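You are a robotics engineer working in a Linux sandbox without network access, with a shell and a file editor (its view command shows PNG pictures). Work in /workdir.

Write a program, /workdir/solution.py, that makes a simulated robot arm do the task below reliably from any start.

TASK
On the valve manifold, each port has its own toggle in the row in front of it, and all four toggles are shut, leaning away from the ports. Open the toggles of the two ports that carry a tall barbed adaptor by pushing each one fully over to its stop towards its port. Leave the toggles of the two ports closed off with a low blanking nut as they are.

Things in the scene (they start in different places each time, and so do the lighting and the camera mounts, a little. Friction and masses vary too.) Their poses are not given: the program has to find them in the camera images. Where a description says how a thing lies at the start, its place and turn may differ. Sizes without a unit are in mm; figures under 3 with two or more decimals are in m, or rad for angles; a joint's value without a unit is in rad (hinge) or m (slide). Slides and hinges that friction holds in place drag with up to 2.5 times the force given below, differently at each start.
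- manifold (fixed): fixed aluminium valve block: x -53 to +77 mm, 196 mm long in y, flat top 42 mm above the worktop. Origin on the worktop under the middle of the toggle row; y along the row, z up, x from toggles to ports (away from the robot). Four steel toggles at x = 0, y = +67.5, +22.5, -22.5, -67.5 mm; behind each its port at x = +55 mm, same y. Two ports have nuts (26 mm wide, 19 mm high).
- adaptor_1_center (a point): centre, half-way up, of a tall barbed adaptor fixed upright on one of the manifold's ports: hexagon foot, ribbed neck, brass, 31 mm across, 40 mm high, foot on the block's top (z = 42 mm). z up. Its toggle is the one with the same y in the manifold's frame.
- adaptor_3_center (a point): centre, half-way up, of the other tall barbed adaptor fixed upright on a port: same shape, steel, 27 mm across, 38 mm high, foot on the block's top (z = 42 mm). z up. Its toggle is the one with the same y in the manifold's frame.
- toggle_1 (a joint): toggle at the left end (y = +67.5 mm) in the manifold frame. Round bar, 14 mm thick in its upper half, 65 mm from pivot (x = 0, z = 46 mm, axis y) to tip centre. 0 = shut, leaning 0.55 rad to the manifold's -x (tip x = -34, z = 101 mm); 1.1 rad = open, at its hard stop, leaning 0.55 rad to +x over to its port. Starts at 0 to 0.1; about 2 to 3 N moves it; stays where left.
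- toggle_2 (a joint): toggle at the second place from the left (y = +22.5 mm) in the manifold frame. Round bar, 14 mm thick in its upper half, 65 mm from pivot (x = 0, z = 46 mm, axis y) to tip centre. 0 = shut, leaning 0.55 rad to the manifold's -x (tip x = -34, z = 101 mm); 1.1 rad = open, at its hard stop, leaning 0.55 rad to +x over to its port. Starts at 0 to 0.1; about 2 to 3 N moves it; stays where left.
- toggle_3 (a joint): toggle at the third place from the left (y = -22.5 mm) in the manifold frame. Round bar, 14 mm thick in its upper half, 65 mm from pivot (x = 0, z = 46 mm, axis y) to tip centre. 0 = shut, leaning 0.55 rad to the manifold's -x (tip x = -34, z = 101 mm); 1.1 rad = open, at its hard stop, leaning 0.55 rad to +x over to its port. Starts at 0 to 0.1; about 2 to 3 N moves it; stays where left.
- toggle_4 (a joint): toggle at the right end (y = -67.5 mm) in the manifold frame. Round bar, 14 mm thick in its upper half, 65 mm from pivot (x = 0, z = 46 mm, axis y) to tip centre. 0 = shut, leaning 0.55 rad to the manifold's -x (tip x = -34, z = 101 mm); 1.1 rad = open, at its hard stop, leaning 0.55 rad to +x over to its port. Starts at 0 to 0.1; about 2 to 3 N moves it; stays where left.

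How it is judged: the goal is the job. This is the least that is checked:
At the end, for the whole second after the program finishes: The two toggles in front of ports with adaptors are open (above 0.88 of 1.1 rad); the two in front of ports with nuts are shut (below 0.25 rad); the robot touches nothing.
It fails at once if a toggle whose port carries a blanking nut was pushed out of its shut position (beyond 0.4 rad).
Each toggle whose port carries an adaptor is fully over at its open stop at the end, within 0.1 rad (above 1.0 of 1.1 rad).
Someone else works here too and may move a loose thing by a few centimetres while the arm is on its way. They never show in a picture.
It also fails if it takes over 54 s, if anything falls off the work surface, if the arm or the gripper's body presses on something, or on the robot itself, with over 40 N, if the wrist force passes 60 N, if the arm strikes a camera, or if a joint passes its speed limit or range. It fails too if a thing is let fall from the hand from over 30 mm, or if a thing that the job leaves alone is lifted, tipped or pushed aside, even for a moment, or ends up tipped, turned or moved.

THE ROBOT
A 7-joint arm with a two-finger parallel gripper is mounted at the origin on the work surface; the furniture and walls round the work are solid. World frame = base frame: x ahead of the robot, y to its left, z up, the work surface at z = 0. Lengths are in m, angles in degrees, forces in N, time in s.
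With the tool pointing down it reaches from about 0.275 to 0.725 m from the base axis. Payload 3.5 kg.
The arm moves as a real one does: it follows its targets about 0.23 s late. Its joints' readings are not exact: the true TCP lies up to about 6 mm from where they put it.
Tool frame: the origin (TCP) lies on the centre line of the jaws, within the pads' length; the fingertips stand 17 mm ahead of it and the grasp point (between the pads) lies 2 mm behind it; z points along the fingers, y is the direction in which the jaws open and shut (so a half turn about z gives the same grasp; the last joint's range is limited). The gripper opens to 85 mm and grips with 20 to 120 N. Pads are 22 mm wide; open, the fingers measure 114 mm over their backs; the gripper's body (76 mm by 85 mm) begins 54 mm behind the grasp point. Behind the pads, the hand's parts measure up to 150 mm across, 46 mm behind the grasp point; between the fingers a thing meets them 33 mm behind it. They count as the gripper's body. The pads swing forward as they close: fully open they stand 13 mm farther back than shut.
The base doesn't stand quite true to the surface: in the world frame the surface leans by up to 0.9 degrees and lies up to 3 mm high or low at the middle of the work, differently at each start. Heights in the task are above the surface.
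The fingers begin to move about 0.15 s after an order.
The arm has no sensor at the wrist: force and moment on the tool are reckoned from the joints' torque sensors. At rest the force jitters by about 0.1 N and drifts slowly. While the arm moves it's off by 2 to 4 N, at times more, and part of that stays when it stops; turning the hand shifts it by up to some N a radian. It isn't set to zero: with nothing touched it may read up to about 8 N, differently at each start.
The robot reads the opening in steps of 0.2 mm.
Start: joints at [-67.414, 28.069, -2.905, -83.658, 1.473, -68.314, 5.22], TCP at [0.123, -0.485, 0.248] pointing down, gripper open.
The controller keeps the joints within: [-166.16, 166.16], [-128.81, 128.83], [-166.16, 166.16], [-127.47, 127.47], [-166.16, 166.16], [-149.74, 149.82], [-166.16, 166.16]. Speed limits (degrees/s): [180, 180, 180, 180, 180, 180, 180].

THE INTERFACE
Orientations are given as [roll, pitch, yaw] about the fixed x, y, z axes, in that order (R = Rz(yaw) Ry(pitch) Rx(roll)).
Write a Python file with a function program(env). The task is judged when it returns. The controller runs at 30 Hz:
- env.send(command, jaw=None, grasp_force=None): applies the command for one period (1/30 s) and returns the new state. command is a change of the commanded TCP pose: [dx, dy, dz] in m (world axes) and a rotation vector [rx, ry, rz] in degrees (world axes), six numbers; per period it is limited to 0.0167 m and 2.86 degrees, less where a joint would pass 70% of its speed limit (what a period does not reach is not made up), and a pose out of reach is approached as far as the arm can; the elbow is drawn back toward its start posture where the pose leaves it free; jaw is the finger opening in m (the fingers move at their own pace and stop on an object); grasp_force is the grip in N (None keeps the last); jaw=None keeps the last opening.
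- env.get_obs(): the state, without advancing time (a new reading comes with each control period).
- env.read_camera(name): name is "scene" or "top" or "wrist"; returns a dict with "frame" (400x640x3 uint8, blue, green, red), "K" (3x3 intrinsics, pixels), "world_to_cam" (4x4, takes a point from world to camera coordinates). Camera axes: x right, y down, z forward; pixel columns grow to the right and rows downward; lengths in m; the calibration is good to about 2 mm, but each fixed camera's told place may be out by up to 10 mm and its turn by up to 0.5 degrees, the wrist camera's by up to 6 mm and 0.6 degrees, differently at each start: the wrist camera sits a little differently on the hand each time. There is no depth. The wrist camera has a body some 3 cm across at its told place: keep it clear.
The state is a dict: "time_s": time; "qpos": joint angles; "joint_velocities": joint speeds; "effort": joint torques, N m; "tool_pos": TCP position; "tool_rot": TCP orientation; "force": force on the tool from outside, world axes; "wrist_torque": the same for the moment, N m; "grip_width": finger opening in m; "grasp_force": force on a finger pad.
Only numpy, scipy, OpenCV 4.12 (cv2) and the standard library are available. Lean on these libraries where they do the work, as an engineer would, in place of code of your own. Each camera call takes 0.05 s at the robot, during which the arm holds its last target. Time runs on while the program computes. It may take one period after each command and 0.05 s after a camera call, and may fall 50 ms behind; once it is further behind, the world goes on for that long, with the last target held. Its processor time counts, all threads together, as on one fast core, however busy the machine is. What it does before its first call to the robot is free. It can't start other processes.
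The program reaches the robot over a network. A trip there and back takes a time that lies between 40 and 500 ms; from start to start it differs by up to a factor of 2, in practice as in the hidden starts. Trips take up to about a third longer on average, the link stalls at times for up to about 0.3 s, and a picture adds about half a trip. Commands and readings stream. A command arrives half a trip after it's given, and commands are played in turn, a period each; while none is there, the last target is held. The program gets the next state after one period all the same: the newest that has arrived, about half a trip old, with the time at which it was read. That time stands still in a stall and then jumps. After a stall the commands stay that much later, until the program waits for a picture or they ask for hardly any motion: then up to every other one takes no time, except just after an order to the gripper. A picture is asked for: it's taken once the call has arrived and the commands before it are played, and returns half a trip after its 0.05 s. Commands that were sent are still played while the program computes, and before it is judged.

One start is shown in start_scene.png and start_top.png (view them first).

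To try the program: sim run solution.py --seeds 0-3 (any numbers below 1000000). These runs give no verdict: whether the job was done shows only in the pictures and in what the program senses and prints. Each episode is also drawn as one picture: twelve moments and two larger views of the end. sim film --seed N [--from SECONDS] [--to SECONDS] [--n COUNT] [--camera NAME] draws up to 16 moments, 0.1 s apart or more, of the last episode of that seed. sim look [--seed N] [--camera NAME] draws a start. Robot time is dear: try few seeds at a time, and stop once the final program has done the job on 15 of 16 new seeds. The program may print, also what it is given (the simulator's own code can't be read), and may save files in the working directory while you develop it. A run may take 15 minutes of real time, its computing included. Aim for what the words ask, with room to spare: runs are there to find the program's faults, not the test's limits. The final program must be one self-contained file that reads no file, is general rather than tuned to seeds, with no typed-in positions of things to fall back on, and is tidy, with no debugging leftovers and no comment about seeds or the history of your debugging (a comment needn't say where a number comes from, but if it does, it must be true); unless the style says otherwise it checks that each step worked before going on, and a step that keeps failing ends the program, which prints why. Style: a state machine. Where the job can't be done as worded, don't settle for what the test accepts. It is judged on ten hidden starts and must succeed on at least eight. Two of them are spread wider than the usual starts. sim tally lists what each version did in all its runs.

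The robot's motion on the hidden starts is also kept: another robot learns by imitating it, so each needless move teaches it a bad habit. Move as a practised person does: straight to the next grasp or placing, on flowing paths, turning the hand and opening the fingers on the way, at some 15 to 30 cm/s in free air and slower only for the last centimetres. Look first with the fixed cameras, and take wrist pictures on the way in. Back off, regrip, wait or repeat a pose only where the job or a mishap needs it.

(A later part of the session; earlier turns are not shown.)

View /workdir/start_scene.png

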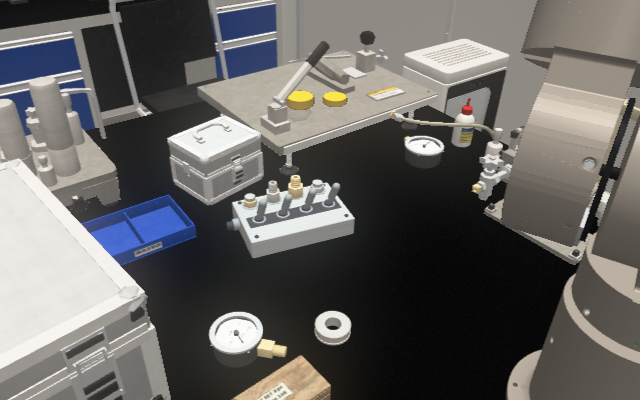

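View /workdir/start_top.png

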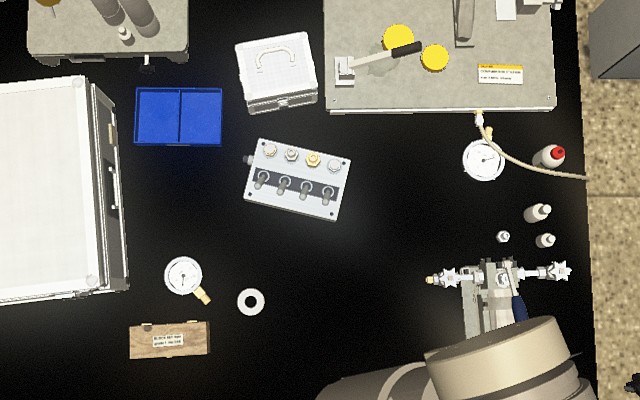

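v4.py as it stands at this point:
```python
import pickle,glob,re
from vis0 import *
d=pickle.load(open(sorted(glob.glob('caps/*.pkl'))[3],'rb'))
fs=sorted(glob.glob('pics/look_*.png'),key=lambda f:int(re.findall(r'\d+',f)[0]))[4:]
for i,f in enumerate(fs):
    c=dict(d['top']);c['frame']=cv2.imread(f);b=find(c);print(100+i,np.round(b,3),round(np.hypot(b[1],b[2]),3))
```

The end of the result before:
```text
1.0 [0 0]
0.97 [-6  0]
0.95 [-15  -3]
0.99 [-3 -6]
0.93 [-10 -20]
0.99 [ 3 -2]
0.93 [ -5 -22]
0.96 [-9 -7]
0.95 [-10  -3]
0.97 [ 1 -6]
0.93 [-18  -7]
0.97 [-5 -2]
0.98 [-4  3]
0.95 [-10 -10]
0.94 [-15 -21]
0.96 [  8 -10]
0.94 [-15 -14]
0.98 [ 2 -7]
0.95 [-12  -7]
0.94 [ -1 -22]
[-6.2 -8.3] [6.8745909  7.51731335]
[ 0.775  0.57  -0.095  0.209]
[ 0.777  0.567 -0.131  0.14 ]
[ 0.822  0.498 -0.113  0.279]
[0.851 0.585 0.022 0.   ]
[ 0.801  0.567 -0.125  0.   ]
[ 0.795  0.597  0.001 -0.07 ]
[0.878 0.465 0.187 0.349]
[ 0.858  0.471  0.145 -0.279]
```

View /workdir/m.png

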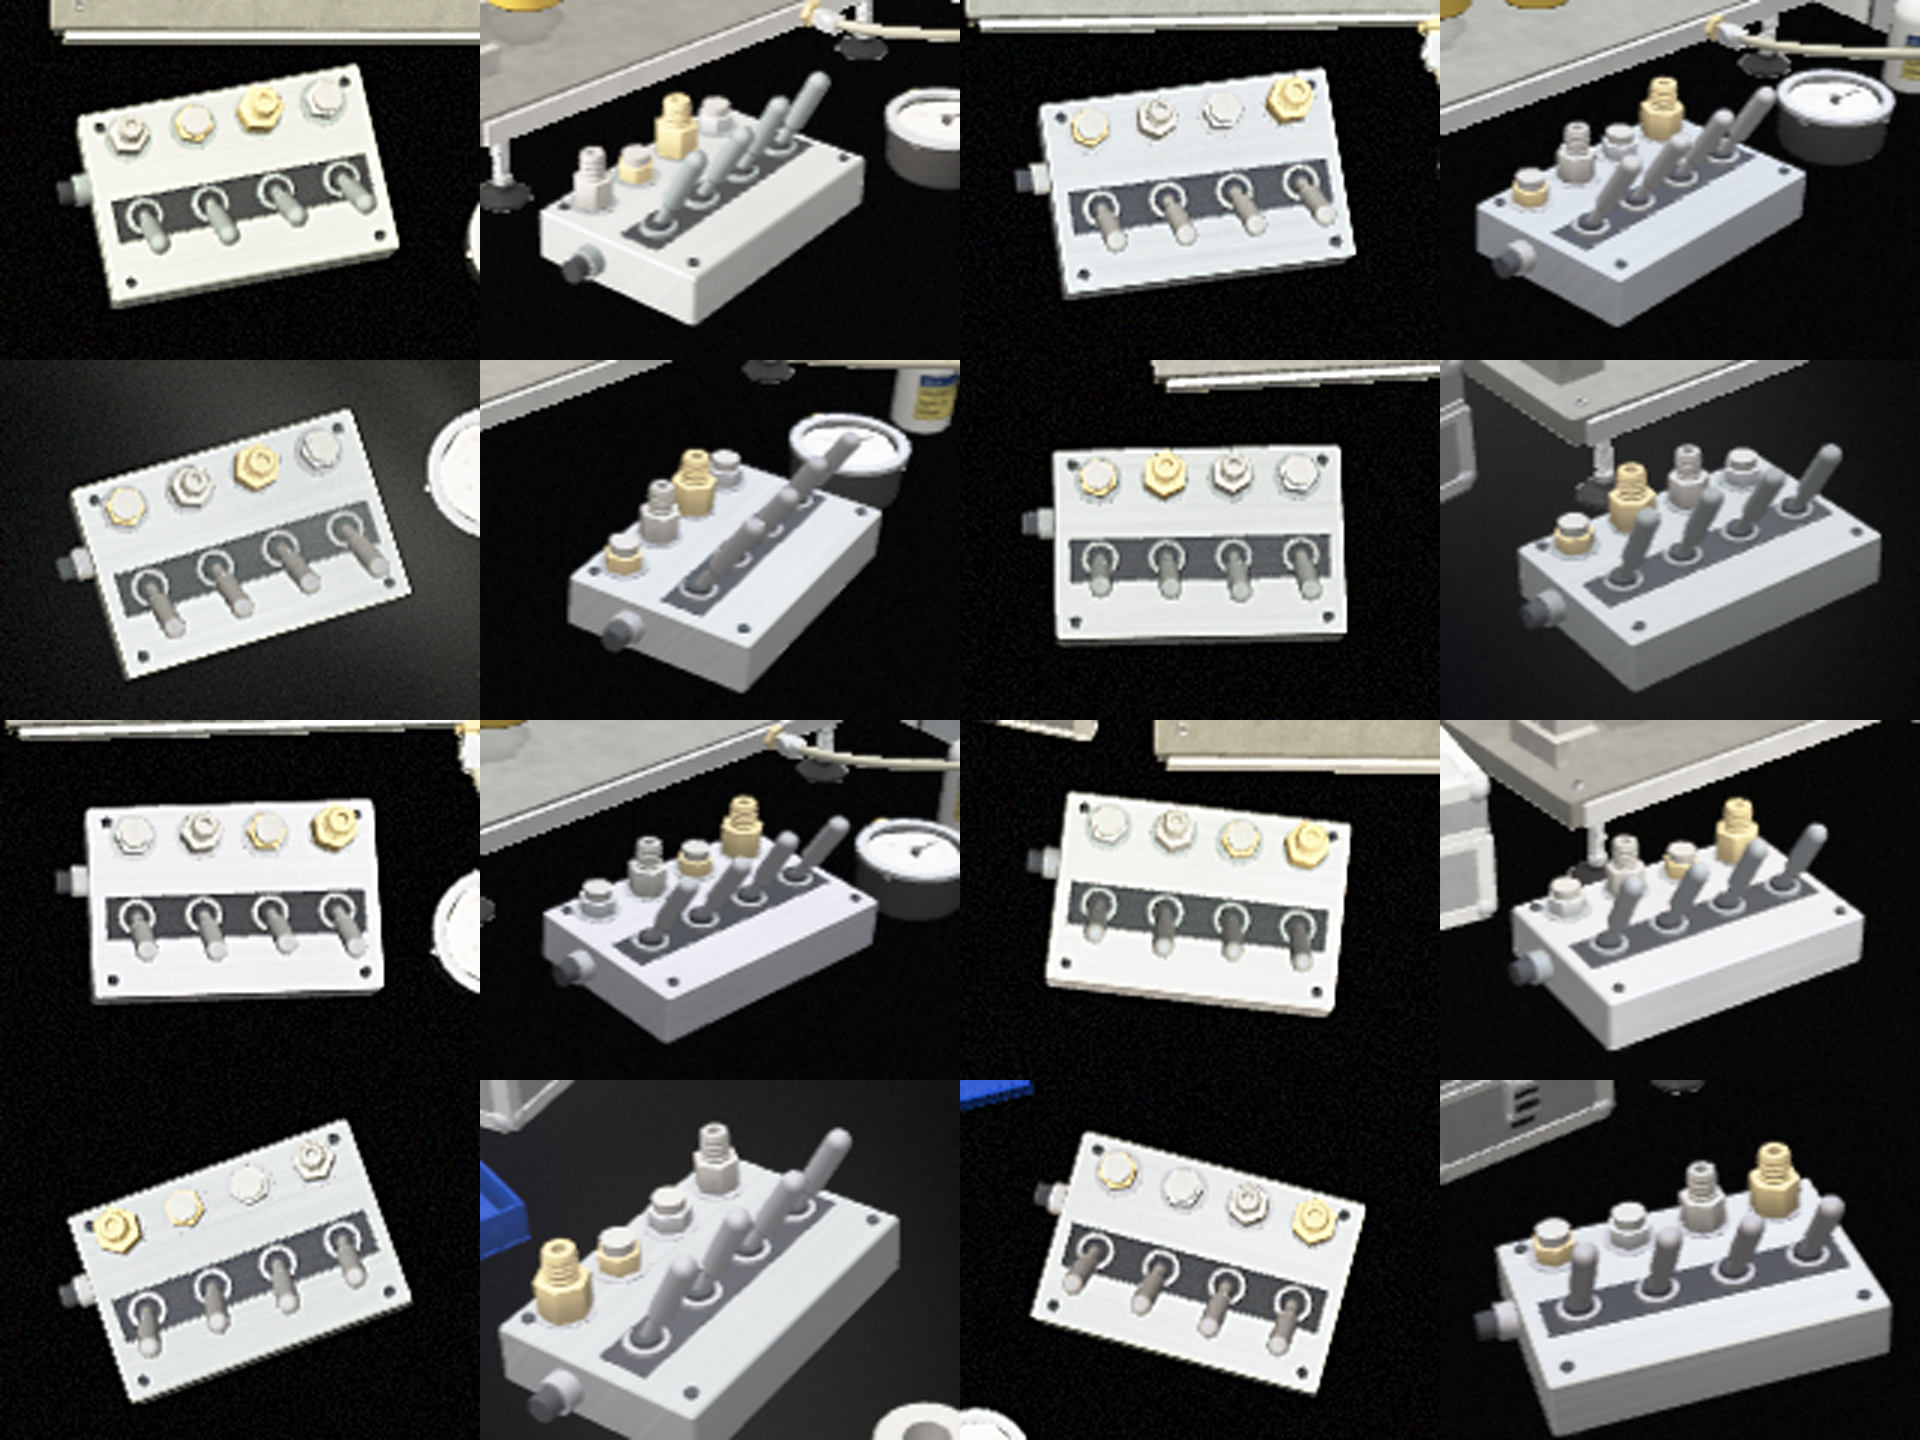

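```bash
cd /workdir; cat > perc.py <<'E'
import cv2
import numpy as np
from scipy.ndimage import gaussian_filter1d, map_coordinates
from scipy.optimize import least_squares
from scipy.spatial.transform import Rotation

# Manifold geometry in its own frame (m, rad). A toggle's tilt is its angle from upright.
BLOCK_LO = np.array([-0.053, -0.098, 0.0])
BLOCK_HI = np.array([0.077, 0.098, 0.042])
BLOCK_TOP = BLOCK_HI[2]
STRIP_HALF = np.array([0.0155, 0.086])      # dark strip under the toggles
LANES = np.array([0.0675, 0.0225, -0.0225, -0.0675])
PORT_X = 0.055
NUT_HEIGHT = 0.019
PIVOT_Z = 0.046
BAR_LENGTH = 0.065
BAR_RADIUS = 0.007
STOP_TILT = 0.55

# Side face of the shut pads, in the tool frame: it faces the wrist camera and does the pushing.
PAD_X = 0.011
PAD_TIP_Z = 0.017
PAD_ROOT_Z = -0.0205
PAD_INNER_Y = 0.0013
PAD_OUTER_Y = 0.0074


class StepFailed(Exception):
    """A step's check did not pass; the message says why."""


# ---------------------------------------------------------------- geometry

def frame(position, rotation):
    matrix = np.eye(4)
    matrix[:3, :3] = rotation.as_matrix()
    matrix[:3, 3] = position
    return matrix


def block_frame(pose):
    """Manifold-to-world transform of a pose (x, y, z, yaw)."""
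    return frame(pose[:3], Rotation.from_euler("z", pose[3]))


def transform(matrix, points):
    return np.asarray(points) @ matrix[:3, :3].T + matrix[:3, 3]


def edge_points(start, end, dark_side, count):
    """Rows of (point, direction along the edge, direction of its darker side)."""
    points = np.linspace(start, end, count + 2)[1:-1]
    along = np.subtract(end, start) / np.linalg.norm(np.subtract(end, start))
    return np.stack(np.broadcast_arrays(points, along, np.asarray(dark_side, float)), axis=1)


# ---------------------------------------------------------------- vision

class Picture:
    """A camera image with its calibration."""

    def __init__(self, shot):
        self.gray = cv2.cvtColor(shot["frame"], cv2.COLOR_BGR2GRAY).astype(np.float32)
        self.K = np.array(shot["K"])
        self.world_to_cam = np.array(shot["world_to_cam"])

    def project(self, to_world, points):
        rays = transform(self.world_to_cam @ to_world, points) @ self.K.T
        return rays[..., :2] / rays[..., 2:]

    def sample(self, pixels):
        return map_coordinates(self.gray, [pixels[..., 1], pixels[..., 0]], order=1, mode="nearest")

    def eye(self, to_world):
        """The camera's place in the given frame."""
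        return np.linalg.inv(self.world_to_cam @ to_world)[:3, 3]

    def edge_normals(self, to_world, edges):
        """Pixels of the edge points, and unit normals toward the dark side."""
        pixels = self.project(to_world, edges[:, 0])
        along = self.project(to_world, edges[:, 0] + 1e-3 * edges[:, 1]) - pixels
        dark = self.project(to_world, edges[:, 0] + 1e-3 * edges[:, 2]) - pixels
        normals = along[:, ::-1] * [1, -1] / np.linalg.norm(along, axis=1, keepdims=True)
        return pixels, normals * np.sign(np.sum(normals * dark, axis=1, keepdims=True))

    def best_shift(self, to_world, edges, reach):
        """Pixel shift that best lays the model's edges on bright-to-dark steps."""
        pixels, normals = self.edge_normals(to_world, edges)
        steps = np.arange(-reach, reach + 1)
        shifts = np.stack(np.meshgrid(steps, steps), axis=-1).reshape(-1, 1, 2)
        height, width = self.gray.shape
        bright, dark = (np.clip(np.rint(pixels + side * normals).astype(int) + shifts, 0, [width - 1, height - 1])
                        for side in (-1.5, 1.5))
        drop = self.gray[bright[..., 1], bright[..., 0]] - self.gray[dark[..., 1], dark[..., 0]]
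        return shifts[np.argmax(np.clip(drop, -60, 60).sum(axis=1)), 0]

    def fit(self, to_world_of, guess, spread, edges, reach):
        """Fit the parameters of to_world_of so that the model's edges meet those in the image.

        Returns the parameters and the share of the edge points that found their edge.
        """
        params = np.array(guess, float)
        shift = self.best_shift(to_world_of(params), edges, reach)
        for window in (4.0, 2.5, 2.0):
            pixels, normals = self.edge_normals(to_world_of(params), edges)
            offsets = np.arange(-window - 1, window + 1.01, 0.125)
            probes = (pixels + shift)[:, None] + offsets[:, None] * normals[:, None]
            drop = -8 * gaussian_filter1d(self.sample(probes), 5, axis=1, order=1, mode="nearest")[:, 8:-8]
            found = probes[np.arange(len(probes)), drop.argmax(axis=1) + 8]
            seen = drop.max(axis=1) > 6

            def misses(p):
                return np.sum((self.project(to_world_of(p), edges[:, 0]) - found) * normals, axis=1)[seen]

            params = least_squares(lambda p: np.r_[misses(p), 0.3 * (p - guess) / spread], params,
                                   loss="soft_l1", f_scale=0.3, x_scale=spread, max_nfev=15).x
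            shift = 0
        return params, np.sum(np.abs(misses(params)) < 1.0) / len(edges)


def search_block(picture):
    """Rough manifold pose: the best match of its top face in a plan view of the worktop."""
    cell, half = 0.003, 42
    xs, ys = np.arange(0.15, 0.9, cell), np.arange(-0.5, 0.55, cell)
    grid = np.stack(np.meshgrid(xs, ys, [BLOCK_TOP], indexing="ij"), axis=-1)[:, :, 0]
    plan = cv2.remap(picture.gray, picture.project(np.eye(4), grid).astype(np.float32), None, cv2.INTER_LINEAR)
    u, v = np.mgrid[-half:half + 1, -half:half + 1] * cell
    best_score, best_pose = -1.0, None
    for yaw in np.radians(np.arange(-60, 61, 3)):
        x, y = np.cos(yaw) * u + np.sin(yaw) * v, np.cos(yaw) * v - np.sin(yaw) * u
        face = ((x > BLOCK_LO[0]) & (x < BLOCK_HI[0]) & (np.abs(y) < BLOCK_HI[1])).astype(np.float32)
        face[(np.abs(x) < STRIP_HALF[0]) & (np.abs(y) < STRIP_HALF[1])] = 0.35
        _, score, _, (col, row) = cv2.minMaxLoc(cv2.matchTemplate(plan, face, cv2.TM_CCOEFF_NORMED))
        if score > best_score:
            best_score, best_pose = score, np.array([xs[row + half], ys[col + half], 0.0, yaw])
    return best_pose


def block_edges(eye):
    """The block's outline against the dark worktop as seen from eye, and the strip's border."""
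    axes, bounds, edges = np.eye(3), {-1: BLOCK_LO, 1: BLOCK_HI}, []
    for along, a, b in ((0, 1, 2), (1, 0, 2), (2, 0, 1)):
        for side_a in (-1, 1):
            for side_b in (-1, 1):
                corner = axes[a] * bounds[side_a] + axes[b] * bounds[side_b]
                if (side_a * (eye - corner)[a] > 0) != (side_b * (eye - corner)[b] > 0):
                    start, end = corner + axes[along] * BLOCK_LO, corner + axes[along] * BLOCK_HI
                    count = int(np.linalg.norm(end - start) / 0.006)
                    edges.append(edge_points(start, end, side_a * axes[a] + side_b * axes[b], count))
    x, y = STRIP_HALF
    for side in (-1, 1):
        edges.append(edge_points([side * x, -y, BLOCK_TOP], [side * x, y, BLOCK_TOP], [-side, 0, 0], 22))
        edges.append(edge_points([-x, side * y, BLOCK_TOP], [x, side * y, BLOCK_TOP], [0, -side, 0], 5))
    return np.concatenate(edges)


def fit_block(picture, guess, height_spread, reach):
    """Manifold pose as this picture shows it."""
    edges = block_edges(picture.eye(block_frame(guess)))
    pose, share = picture.fit(block_frame, guess, np.array([0.02, 0.02, height_spread, 0.05]), edges, reach)
    return pose, share


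def fit_pads(picture, tool):
    """Shift, in the tool frame, from where the shut pads should appear to where they do."""
    edges = []
    for side in (-1, 1):
        inner, outer = side * PAD_INNER_Y, side * PAD_OUTER_Y
        edges += [edge_points([PAD_X, outer, PAD_ROOT_Z], [PAD_X, outer, PAD_TIP_Z], [0, side, 0], 14),
                  edge_points([PAD_X, inner, PAD_ROOT_Z], [PAD_X, inner, PAD_TIP_Z], [0, -side, 0], 14),
                  edge_points([PAD_X, inner, PAD_TIP_Z], [PAD_X, outer, PAD_TIP_Z], [0, 0, 1], 5),
                  edge_points([PAD_X, inner, PAD_ROOT_Z], [PAD_X, outer, PAD_ROOT_Z], [0, 0, 1], 5)]
    return picture.fit(lambda shift: tool @ frame(shift, Rotation.identity()),
                       np.zeros(3), np.full(3, 0.004), np.concatenate(edges), 22)


def cap_roughness(picture, pose):
    """Per port, the shading left where a nut would show its flat cap."""
    disc = np.array([(x, y, 0) for x in np.arange(-6, 7) for y in np.arange(-6, 7) if np.hypot(x, y) <= 6]) * 1e-3
    caps = np.array([disc + [PORT_X, lane, BLOCK_TOP + NUT_HEIGHT] for lane in LANES])
    return picture.sample(picture.project(block_frame(pose), caps)).std(axis=1)


def neck_brightness(picture, pose):
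    """Per port, the brightness at the height of an adaptor's neck: dark worktop shows over a nut."""
    necks = np.array([[(PORT_X, lane, BLOCK_TOP + h) for h in np.linspace(0.034, 0.040, 7)] for lane in LANES])
    return picture.sample(picture.project(block_frame(pose), necks)).mean(axis=1)
E
cat > v7.py <<'E'
import pickle,glob,time
from perc import *
np.set_printoptions(precision=4,suppress=True,linewidth=170)
D=[pickle.load(open(f,'rb')) for f in sorted(glob.glob('caps/*.pkl'))]
for d in D:
    t=time.time();a=Picture(d['top']);s=Picture(d['scene'])
    p=search_block(a);p,q=fit_block(a,p,1e-4,3);p2,q2=fit_block(s,p,1e-4,22)
    print(p,round(q,2),(p2-p)*1e3//1,round(q2,2),cap_roughness(a,p).round(1),neck_brightness(s,p2).round(),round(time.time()-t,2))
out=[]
for f in glob.glob('hov*/*.pkl'):
    d=pickle.load(open(f,'rb'));a=Picture(d['top']);p,q=fit_block(a,search_block(a),1e-4,3);print(p)
    for c,o in d['w']:
        t=time.time();w=Picture(c);T=frame(o['tool_pos'],Rotation.from_euler('xyz',o['tool_rot'],degrees=True))
        sh,qs=fit_pads(w,T);w.world_to_cam=w.world_to_cam@frame(T[:3,:3]@sh,Rotation.identity())
        p2,q2=fit_block(w,p,.01,30);print(sh*1e3,round(qs,2),p2,round(q2,2),cap_roughness(w,p2).round(1),round(time.time()-t,2))
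        if q2>.5 and len(out)<6:
            X,Y=np.meshgrid(np.arange(.1,-.075,-.00025),np.arange(.11,-.11,-.00025),indexing='ij')
            im=cv2.remap(c['frame'],w.project(block_frame(p2),np.stack([X,Y,X*0+.042],-1)).astype(np.float32),None,cv2.INTER_CUBIC)
            for e in block_edges(w.eye(block_frame(p2)))[:,0]: cv2.circle(im,(int((.11-e[1])*4000),int((.1-e[0])*4000)),2,(0,0,255),-1)
            out.append(im)
cv2.imwrite('m.png',np.vstack([np.hstack(out[:2]),np.hstack(out[-2:])]))
E
python3 v7.py
```

View /workdir/m.png

```text
[ 0.4896 -0.087  -0.     -0.3442] 0.78 [ -5. -13.  -7.  15.] 0.52 [ 1.4 28.5 17.9  1.6] [ 42. 185. 204.  67.] 0.12
[ 0.546  -0.0297 -0.0001 -0.2892] 0.76 [ -5.   0. -15.   9.] 0.54 [ 1.3 18.4  1.4 26. ] [  6. 224.   7. 178.] 0.1
[ 0.5293  0.0391 -0.0014 -0.221 ] 0.7 [ 19. -18. -10.  18.] 0.54 [23.8 34.3  1.3  1. ] [197. 178.   8.   9.] 0.1
[ 0.5184 -0.0119 -0.0001  0.0619] 0.75 [ 8.  6. -5. -5.] 0.63 [ 0.8  0.9 17.6 33.7] [  7.   7. 203. 177.] 0.1
[ 0.5029  0.0222 -0.0002  0.1772] 0.83 [ 12. -12.  -1.  10.] 0.59 [13.7  1.5  1.6 25.2] [184.  36.  36. 157.] 0.1
[ 0.479   0.006  -0.0001 -0.0814] 0.79 [20. -1. -3. -3.] 0.67 [ 1.2 15.6 25.   1.5] [ 35. 193. 166.  37.] 0.1
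[ 0.4684 -0.1042 -0.0013 -0.2293] 0.76 [13. -7. -3. 26.] 0.53 [ 1.5 28.8 21.2  1.6] [  8. 161. 177. 220.] 0.1
[ 0.4215  0.1668 -0.0001 -0.1876] 0.93 [ 3. -3. -9. -4.] 0.58 [11.   1.3  1.3 13.7] [200.  29.  29. 178.] 0.1
[ 0.4498  0.0788 -0.      0.2011] 0.94 [12. -6. -1.  9.] 0.64 [ 1.8  1.2 12.7 23.1] [ 36.  38. 182. 163.] 0.1
[ 0.4796  0.0357 -0.0001  0.2097] 0.84 [-9. -6. -5.  6.] 0.59 [16.4 26.6  1.5  1.7] [182. 154.   5.   6.] 0.1
[ 0.439   0.0267 -0.0001 -0.253 ] 0.95 [ 7. -8. -3.  7.] 0.6 [ 8.4  1.2  1.1 26.1] [210.  45.  44. 191.] 0.1
[ 0.5067  0.039  -0.0002  0.1878] 0.75 [ 9. -3. -4. 21.] 0.47 [30.7  1.5  1.  37. ] [216.   6.   7. 177.] 0.1
[ 0.5704 -0.0961 -0.0002  0.2171] 0.93 [21. -7. -6.  7.] 0.57 [34.7  0.9 24.2  1.4] [206.   8. 228.   7.] 0.1
[ 0.5697 -0.1337 -0.0002  0.1486] 0.67 [16. 15. -1.  3.] 0.58 [ 1.5 25.9  1.2 17.4] [  6. 164.   6. 206.] 0.1
[ 0.4986 -0.1172 -0.0005  0.3162] 0.72 [  2. -14.  -1.  12.] 0.67 [ 1.6 24.2 16.9  1.3] [  7. 177. 191.   6.] 0.1
[ 0.5851  0.022  -0.0001 -0.0155] 0.8 [  2. -20.  -1.  17.] 0.61 [ 1.3 23.5 34.5  1.5] [ 38. 192. 160.  30.] 0.1
[ 0.5702 -0.127  -0.0032  0.0316] 0.68 [ 8. -6. -1. -6.] 0.72 [ 1.4 31.5  1.7 23. ] [  5. 168.   6. 191.] 0.1
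[ 0.5979 -0.0004 -0.0001 -0.0802] 0.95 [-4. -5. -1. 15.] 0.63 [ 1.1 18.8  1.1 15.3] [  7. 201.   9. 224.] 0.1
[ 0.4651  0.1866 -0.0002  0.3353] 0.73 [ 8.  2. -2.  2.] 0.58 [22.6  1.3  1.2 29.9] [197.  38.  36. 182.] 0.1
[ 0.4718  0.1448 -0.0003 -0.2809] 0.83 [  6. -12. -12.   8.] 0.52 [ 1.5  1.1 22.6 14.1] [  5.   7. 165. 190.] 0.1
[ 0.4897 -0.087  -0.0001 -0.3443]
[-11.0683   1.9251  -0.002 ] 0.66 [ 0.4925 -0.0971  0.0075 -0.342 ] 0.54 [ 0.4 19.6 10.9  0. ] 0.07
[-11.312    2.0855   8.2278] 1.0 [ 0.4969 -0.0928  0.0143 -0.3446] 0.81 [ 0.6 11.2  9.9  0.7] 0.06
[-12.1191   2.0301   9.0103] 1.0 [ 0.5044 -0.0821  0.0063 -0.3428] 0.64 [ 1.2 29.8 16.3  0.8] 0.06
[-11.7999   1.9723   8.6384] 0.97 [ 0.4968 -0.0894  0.0135 -0.3435] 0.79 [0.6 6.7 3.8 1.2] 0.06
[-12.259    1.9409   9.0732] 1.0 [ 0.4971 -0.0901  0.0129 -0.3425] 0.72 [ 0.8 11.7  6.7  1.6] 0.06
[-12.2749   1.9502   9.0201] 0.97 [ 0.496  -0.0912  0.0109 -0.3388] 0.71 [ 0.9 14.2  7.9  1.6] 0.05
[ 0.5292  0.0391 -0.0013 -0.2202]
[-11.2527  -4.8625  10.2121] 0.99 [ 0.5483  0.023   0.0087 -0.2212] 0.76 [28.6 37.9  0.8  0.8] 0.06
[-11.3369  -4.8316  10.2127] 0.96 [ 0.5416  0.0145 -0.0164 -0.2212] 0.41 [38.6 33.2 18.1 23.1] 0.06
[-11.348   -4.8229  10.2628] 0.99 [ 0.5454  0.0305 -0.0106 -0.223 ] 0.33 [39.1 40.7 35.3 41.6] 0.06
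[-11.2583  -4.8543  10.1816] 0.99 [ 0.5441  0.0266 -0.0077 -0.2243] 0.28 [41.5 48.8 42.  42.5] 0.06
```

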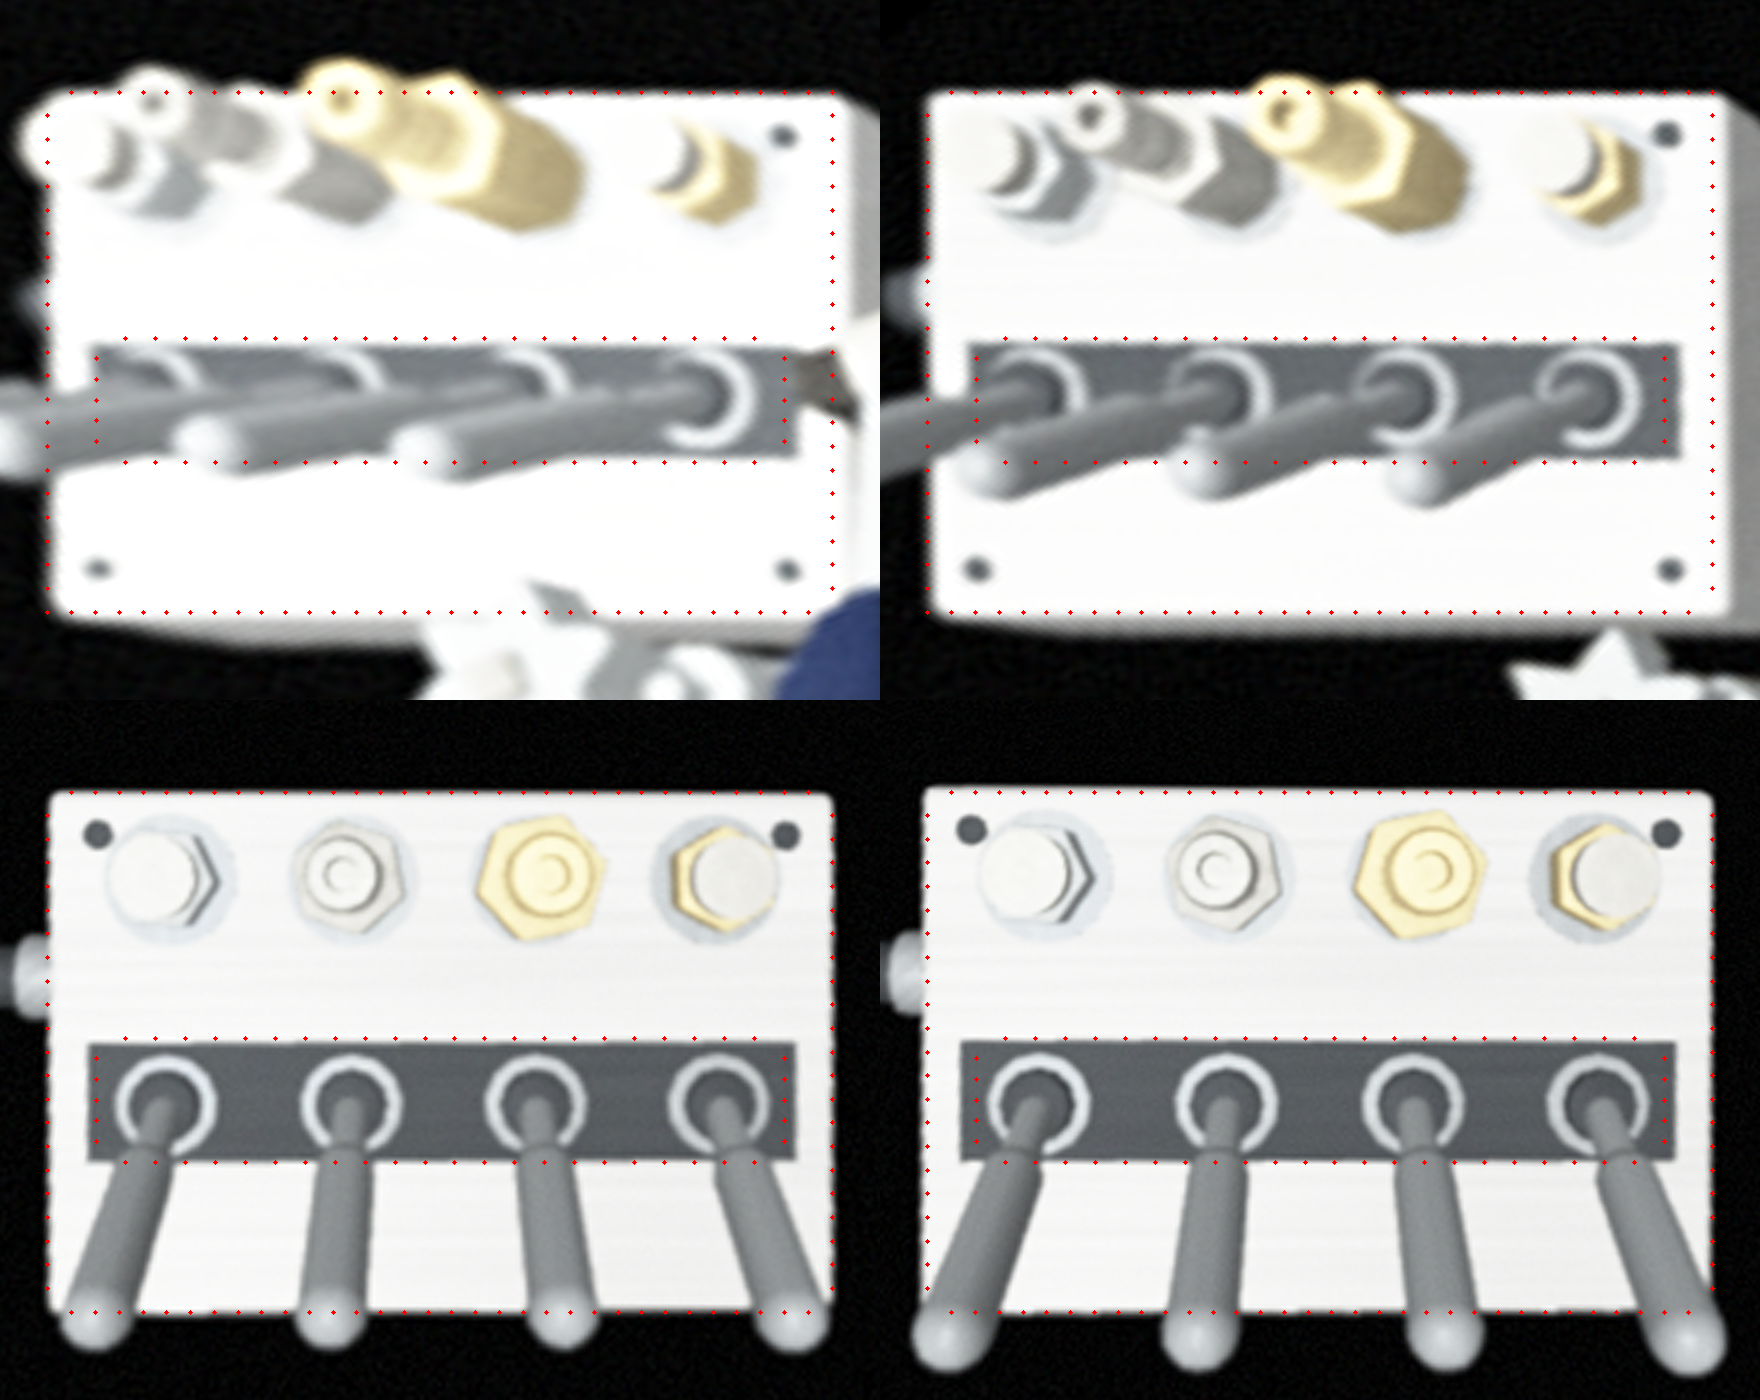

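```bash
cd /workdir; python3 - <<'E'
s=open('perc.py').read()
s=s.replace("[0.0155, 0.086]","[0.015, 0.089]").replace("PAD_OUTER_Y = 0.0074","PAD_OUTER_Y = 0.0068")
s=s.replace('''(x, y, z, yaw)."""
    return frame(pose[:3], Rotation.from_euler("z", pose[3]))''','''(x, y, z, roll, pitch, yaw)."""
    return frame(pose[:3], Rotation.from_euler("xyz", pose[3:]))''')
s=s.replace("ys[col + half], 0.0, yaw]","ys[col + half], 0, 0, 0, yaw]")
s=s.replace("np.array([0.02, 0.02, height_spread, 0.05])","np.array([0.02, 0.02, height_spread, height_spread/2,height_spread/2, 0.05])")
s=s.replace("from scipy.ndimage","from scipy.interpolate import BPoly\nfrom scipy.ndimage").replace("import Rotation","import Rotation, Slerp")
open('perc.py','w').write(s)
E
cat > mot.py <<'E'

PERIOD = 1 / 30
def bezier(*points):
    return BPoly(np.array(points)[:, None], [0, 1])(np.linspace(0, 1, 60))

class Arm:
    def __init__(self, env):
        self.env = env
        self.state = env.get_obs()
        self.anchor()
    def anchor(self):
        self.position = np.array(self.state["tool_pos"])
        self.rotation = Rotation.from_euler("xyz", self.state["tool_rot"], degrees=True)
    def step(self, position, rotation):
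        turn = (rotation * self.rotation.inv()).as_rotvec(degrees=True)
        self.state = self.env.send(np.r_[position - self.position, turn], jaw=0.0, grasp_force=60)
        self.position, self.rotation = position, rotation
    def hold(self,n):
        for _ in range(n): self.step(self.position,self.rotation)
    def follow(self, path, speeds, rotation, accel=.6):
        path = np.vstack([self.position, path]); limit=np.r_[0,np.broadcast_to(speeds,len(path)-1)];limit[-1]=0
        ds = np.linalg.norm(np.diff(path,axis=0),axis=1)+1e-9; s=np.r_[0,np.cumsum(ds)]
        v=np.sqrt(np.min(limit**2+2*accel*np.abs(s[:,None]-s),axis=1))
        t=np.r_[0,np.cumsum(2*ds/(v[1:]+v[:-1]))]
        n=int(np.ceil(t[-1]/PERIOD));ticks=np.linspace(0,t[-1],n+1)[1:]
        P=np.stack([np.interp(ticks,t,c) for c in path.T],1)
        R=Slerp([0,1],Rotation.concatenate([self.rotation,rotation]))(np.clip(np.interp(ticks,t,s)/s[-1],0,1))
        for p,r in zip(P,R): self.step(p,r)

def edge_at(a,lane,lean,d=.012):
    m=max(a,lean);d=d+BAR_RADIUS*(m-a)*.5
    return np.array([BAR_LENGTH*np.sin(a)-BAR_RADIUS*np.cos(m)-d*np.sin(m),lane,PIVOT_Z+BAR_LENGTH*np.cos(a)+BAR_RADIUS*np.sin(m)-d*np.cos(m)])

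def program(env):
    arm=Arm(env);top=Picture(env.read_camera('top'));w0=Picture(env.read_camera('wrist'))
    mount=w0.world_to_cam@frame(arm.position,arm.rotation)
    pose,q=fit_block(top,search_block(top),1e-4,3);B=block_frame(pose)
    lanes=sorted(LANES[np.argsort(cap_roughness(top,pose))[2:]])
    look=transform(B,[-.04,lanes[0],.18]);p0=arm.position
    a=p0+(look-p0)*.2;b=p0+(look-p0)*.85;a[2]=b[2]=.38
    arm.follow(bezier(p0,a,b,look)[1:],.28,Rotation.from_euler('xyz',[np.pi,0,pose[5]]))
    for i in range(2):
        w=Picture(env.read_camera('wrist'));tool=np.linalg.inv(w.world_to_cam)@mount
        sh,qs=fit_pads(w,tool);w.world_to_cam=w.world_to_cam@frame(tool[:3,:3]@sh,Rotation.identity())
        p2,q2=fit_block(w,pose,.01,30);print(sh,qs,p2,q2,cap_roughness(w,p2))
        arm.hold(20)
    arm.anchor();B=block_frame(p2)
    for lane,lean in zip(lanes,(.26,0)):
        R=Rotation.from_euler('xyz',[np.pi,lean,p2[5]]);off=R.apply([PAD_X,0,PAD_TIP_Z])
        W=lambda e:transform(B,e)-off
        pre=edge_at(-.55,lane,lean)+[-.011,0,-.003]
        arm.follow(bezier(arm.position,arm.position+[-.01,0,0],W(pre+[-.005,0,.06]),W(pre))[1:],.12,R)
        arm.hold(15);env.mark=('push',lane,B,off,lean)
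        arm.follow(W([edge_at(a,lane,lean) for a in np.linspace(-.55,.45,30)]),.06,R);arm.hold(15)
        for a in np.arange(.47,.7,.02):
            arm.step(W(edge_at(a,lane,lean)),R);arm.hold(16);f=B[:3,:3].T@arm.state['force']
            if a<.48:f0=f
            print(round(a,2),((transform(np.linalg.inv(B),arm.state['tool_pos']+off)-edge_at(a,lane,lean))*1e3).round(1),(f-f0).round(1))
            if np.linalg.norm(f-f0)>18:break
        env.read_camera('wrist');env.mark=None
        arm.follow(bezier(arm.position,W([-.0,lane,.11]),W([-.03,lane,.15]))[1:],.12,Rotation.from_euler('xyz',[np.pi,0,p2[5]]));arm.hold(15)
        env.read_camera('wrist')
E
cat > harness.py <<'E'

import pickle as _pk, os as _os, time as _tm
_prog=program
class _Env:
    def __init__(s,e): s.e=e;s.log=[];s.pics=[];s.mark=None;s.cmd=np.zeros(3)
    def get_obs(s): return s.e.get_obs()
    def send(s,c,**k):
        o=s.e.send(c,**k);s.cmd=s.cmd+np.array(c)[:3];s.log.append((s.cmd,o,s.mark));return o
    def read_camera(s,n):
        c=s.e.read_camera(n);s.pics.append((n,c,s.e.get_obs(),len(s.log)));return c
def program(env):
    np.set_printoptions(precision=4,suppress=True,linewidth=170)
    e=_Env(env)
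    try:_prog(e)
    finally:
        _os.makedirs('runs',exist_ok=True);n='runs/%d.pkl'%_tm.time_ns();_pk.dump((e.log,e.pics),open(n,'wb'));print(n)
E
cat perc.py mot.py harness.py > exp.py; sim run exp.py --seeds 1,3
```

```text
seed 1: ran (26.93 s, 0.23 s of it while the program computed)
  peaks (forces smoothed over 0.04 s; joint_speed as a share of its limit): {'wrist_N': 27.34, 'joint_speed': 0.21}
  printed:
    [-0.0056 -0.0044  0.0024] 0.8552631578947368 [ 0.5429  0.0251  0.0029  0.0052  0.0019 -0.2229] 0.8875 [24.1878 20.4496  0.8196  0.8473]
    [-0.0058 -0.0044  0.0026] 0.8552631578947368 [ 0.5425  0.0256  0.0008  0.0096  0.005  -0.2234] 0.55625 [22.7165 23.7092  0.8009  0.9167]
    0.47 [ 0.1 -0.3 -0.1] [0. 0. 0.]
    0.49 [-0.1 -0.2  0. ] [-0.  -0.5 -0.8]
    0.51 [-0.  -0.1  0. ] [-0.  -1.5 -1.2]
    0.53 [-0.1 -0.1  0. ] [ 0.5 -1.6 -1.2]
    0.55 [-0.3 -0.1  0.1] [-0.4 -2.1 -0.4]
    0.57 [-1.1 -0.1  0.3] [-3.3 -2.7  2.6]
    0.59 [-1.9 -0.1  0.6] [-6.3 -2.9  6.8]
    0.61 [-2.7 -0.1  0.9] [-9.3 -3.  11. ]
    0.63 [-3.5 -0.1  1.3] [-12.3  -2.4  15.4]
    0.47 [-0.4 -0.2 -0.2] [0. 0. 0.]
    0.49 [-0.4 -0.2 -0.2] [-0.7 -0.4  0. ]
    0.51 [-0.4 -0.2 -0.2] [-0.8 -0.5 -0.5]
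    0.53 [-0.4 -0.2 -0.2] [-0.7 -0.9 -0.3]
    0.55 [-0.4 -0.2 -0.2] [-0.9 -0.6  0.4]
    0.57 [-0.7 -0.2 -0.2] [-2.6 -0.8  1.7]
    0.59 [-1.5 -0.2  0. ] [-6.9 -0.5  7.4]
    0.61 [-2.2 -0.2  0.3] [-11.5  -0.2  13.7]
    0.63 [-3.  -0.2  0.6] [-15.8   0.   19.9]
    runs/1799222030361452380.pkl
seed 3: ran (27.57 s, 0.23 s of it while the program computed)
  peaks (forces smoothed over 0.04 s; joint_speed as a share of its limit): {'wrist_N': 25.67, 'joint_speed': 0.21}
  printed:
    [-0.0023 -0.      0.0005] 0.868421052631579 [ 0.525  -0.0056  0.0011  0.0043 -0.0247  0.049 ] 0.875 [ 1.1831  0.8127 28.0921 10.6593]
    [-0.0024 -0.      0.0007] 0.868421052631579 [ 0.5252 -0.0055  0.0009  0.0082 -0.0278  0.0497] 0.85625 [ 1.2052  0.8982 27.0835 11.0723]
    0.47 [-0.  -0.2  0. ] [0. 0. 0.]
    0.49 [-0.1 -0.2  0.1] [-0.3 -0.7  0.8]
    0.51 [-0.1 -0.1  0.1] [-0.1 -1.4  1.4]
    0.53 [-0.1 -0.1  0. ] [-0.5 -1.9  1. ]
    0.55 [-0.1 -0.2  0.1] [-0.3 -0.9  1.3]
    0.57 [-0.4 -0.1  0.1] [-2.3 -1.5  2.1]
    0.59 [-1.1 -0.1  0.4] [-5.  -1.3  5.4]
    0.61 [-1.9 -0.2  0.7] [-7.7  0.1  9. ]
    0.63 [-2.7 -0.3  1. ] [-10.2   1.2  12.9]
    0.65 [-3.5 -0.3  1.4] [-12.7   2.6  17.4]
    0.47 [-0.1 -0.1  0.1] [0. 0. 0.]
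    0.49 [-0.1 -0.1  0.1] [-0.9 -0.   0.2]
    0.51 [-0.1 -0.   0.1] [-0.5 -0.1 -0.2]
    0.53 [-0.1 -0.   0.1] [-0.  -0.6 -0.2]
    0.55 [-0.1 -0.   0.1] [ 0.  -0.5 -0.3]
    0.57 [-0.1 -0.   0.1] [ 0.  -0.5 -0.2]
    0.59 [-0.6 -0.1  0.1] [-2.8  0.4  3.8]
    0.61 [-1.3 -0.2  0.3] [-6.2  1.6  9.5]
    0.63 [-2.1 -0.2  0.6] [-10.3   3.   15.7]
    runs/1799222029485408573.pkl
seed 1 drawn, picture: /workdir/pics/film_25_1.png
seed 3 drawn, picture: /workdir/pics/film_25_3.png
2 run
```

```bash
cd /workdir; cat > v8.py <<'E'
import pickle,glob
from perc import *
np.set_printoptions(precision=1,suppress=True,linewidth=170)
out=[]
for f in sorted(glob.glob('runs/*.pkl')):
    log,pics=pickle.load(open(f,'rb'))
    out.append(np.vstack([pics[i][1]['frame'] for i in (3,4,5,7)]))
    last=None
    for c,o,m in log:
        if m is None: continue
        if m[1]!=last: last=m[1];k=0;f0=o['force'];print()
        if k<76 and k%4==0: print(k,transform(np.linalg.inv(m[2]),o['tool_pos']+m[3])*1e3,m[2][:3,:3].T@(o['force']-f0))
        k+=1
cv2.imwrite('m.png',np.hstack(out))
E
python3 v8.py
```

View /workdir/m.png

```text

0 [-55.1 -67.3  86.7] [0. 0. 0.]
4 [-55.4 -67.8  86.4] [-0.3  0.3 -0.2]
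8 [-54.6 -67.6  86.5] [-0.5  0.7  0.1]
12 [-51.5 -67.6  87.1] [-0.8  0.5  0.1]
16 [-47.9 -67.7  88.1] [-2.3 -0.1 -1. ]
20 [-43.9 -68.2  90.2] [-2.5 -0.8 -1.3]
24 [-37.9 -67.8  93.5] [-5.9 -5.2 -0. ]
28 [-30.3 -67.8  96.7] [-5.6 -4.7  3.5]
32 [-26.6 -67.8  98. ] [-7.  -4.   3.7]
36 [-15.1 -67.7 100.4] [-5.5 -3.6  4.1]
40 [ -8.4 -67.4 100.5] [-3.8 -3.5  3.5]
44 [ -0.8 -67.2 100.1] [-4.2 -2.3  2.1]
48 [  7.  -67.1  98.7] [-3.3 -2.6  2.5]
52 [ 13.2 -67.1  97.2] [-2.8 -1.7  3.1]
56 [ 15.4 -67.1  96.6] [-3.8 -1.7  0.9]
60 [ 15.9 -67.2  96.5] [-4.6 -1.3 -0.9]
64 [ 16.4 -67.2  96.5] [-5.  -1.2 -2. ]
68 [ 16.9 -67.2  96.4] [-4.9 -0.4 -3.1]
72 [ 17.5 -67.5  96.3] [-5.   0.8 -2.5]

0 [-51.8 -22.7  85.2] [0. 0. 0.]
4 [-52.2 -22.6  84.7] [ 0.2 -0.1 -0.6]
8 [-51.9 -22.6  84.4] [ 0.  -0.  -0.8]
12 [-48.7 -22.4  85.3] [ 0.2 -0.1 -1.3]
16 [-44.7 -22.2  86.6] [-0.8 -0.4 -1.7]
20 [-40.2 -22.5  88.6] [-0.9 -1.6 -1.5]
24 [-34.3 -22.4  91.6] [-3.2 -2.3 -0.8]
28 [-27.5 -22.4  94.5] [-3.6 -1.1  2.5]
32 [-19.  -22.5  96.9] [-3.1 -2.3  0.1]
36 [-11.4 -22.5  98.2] [-3.1 -0.2 -0.6]
40 [ -4.2 -22.5  98.8] [-3.8 -0.  -1.4]
44 [  4.  -22.5  98.6] [-3.5 -0.3 -1.2]
48 [ 11.2 -22.4  97.5] [-3.1 -0.9 -1.7]
52 [ 14.8 -22.5  96.7] [-3.6 -1.1 -2.1]
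56 [ 15.8 -22.6  96.7] [-4.2 -1.1 -2. ]
60 [ 16.3 -22.6  96.8] [-4.1 -1.4 -1.7]
64 [ 16.6 -22.6  96.9] [-4.2 -1.7 -2. ]
68 [ 17.4 -22.6  96.6] [-3.8 -1.6 -1.6]
72 [ 17.6 -22.6  96.5] [-3.7 -1.4 -1.4]

0 [-55.3  22.7  86.5] [0. 0. 0.]
4 [-55.4  22.4  86.3] [-0.1  0.2  0.3]
8 [-54.   22.5  86.6] [-0.1  0.8 -0. ]
12 [-50.7  23.1  87.3] [1.1 0.3 0.2]
16 [-47.7  23.9  88.2] [-0.1 -0.5 -0.1]
20 [-42.7  22.4  90.8] [-3.5  1.5 -1.6]
24 [-36.4  22.5  94. ] [-6.3  0.4  4.2]
28 [-28.8  22.5  97. ] [-7.3  1.4  6. ]
32 [-21.   22.5  99.3] [-5.   1.3  8.2]
36 [-12.8  22.5 100.6] [-4.   1.4 10. ]
40 [ -4.7  22.4 100.5] [-2.7  0.1  6.6]
44 [ 3.2 22.3 99.7] [-2.9  1.3  6.5]
48 [10.6 22.2 98.2] [-2.2  1.5  6.1]
52 [14.8 22.2 97. ] [-2.   0.4  5.3]
56 [15.9 22.2 96.7] [-3.1  0.3  4.2]
60 [16.2 22.2 96.7] [-3.7  0.1  3. ]
64 [16.5 22.3 96.7] [-4.  -0.4  2.3]
68 [17.3 22.3 96.4] [-4.3 -1.   2.5]
72 [17.6 22.3 96.3] [-4.4 -1.1  2.1]

0 [-51.8  67.4  85.3] [0. 0. 0.]
4 [-52.1  67.3  84.8] [ 0.1 -0.3  0.3]
8 [-52.   67.1  84.3] [-0.5  0.   0.3]
12 [-49.   67.9  85.3] [-0.4 -0.1 -0.7]
16 [-45.2  67.2  86.5] [ 0.1  0.1 -1.7]
20 [-40.8  67.3  88.2] [-0.2  0.3 -2.1]
24 [-35.4  67.3  91.1] [-7.   1.   0.4]
28 [-28.5  67.3  94.4] [-7.1  2.   5.6]
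32 [-20.8  67.3  97. ] [-6.5  0.6  4.3]
36 [-13.   67.3  98.4] [-4.9  0.2  3.6]
40 [-5.3 67.3 99.1] [-4.6 -1.4  3.9]
44 [ 2.8 67.3 99. ] [-4.5 -0.6  3.3]
48 [10.5 67.3 97.9] [-4.4 -0.5  2.9]
52 [14.6 67.3 96.7] [-3.1 -0.3  2.1]
56 [15.6 67.3 96.6] [-3.1 -1.   0.4]
60 [16.  67.3 96.6] [-3.6 -1.5 -0.8]
64 [16.3 67.3 96.6] [-4.1 -2.2 -1.8]
68 [17.1 67.3 96.3] [-4.2 -2.4 -1.9]
72 [17.3 67.3 96.3] [-4.  -2.2 -2.4]
```

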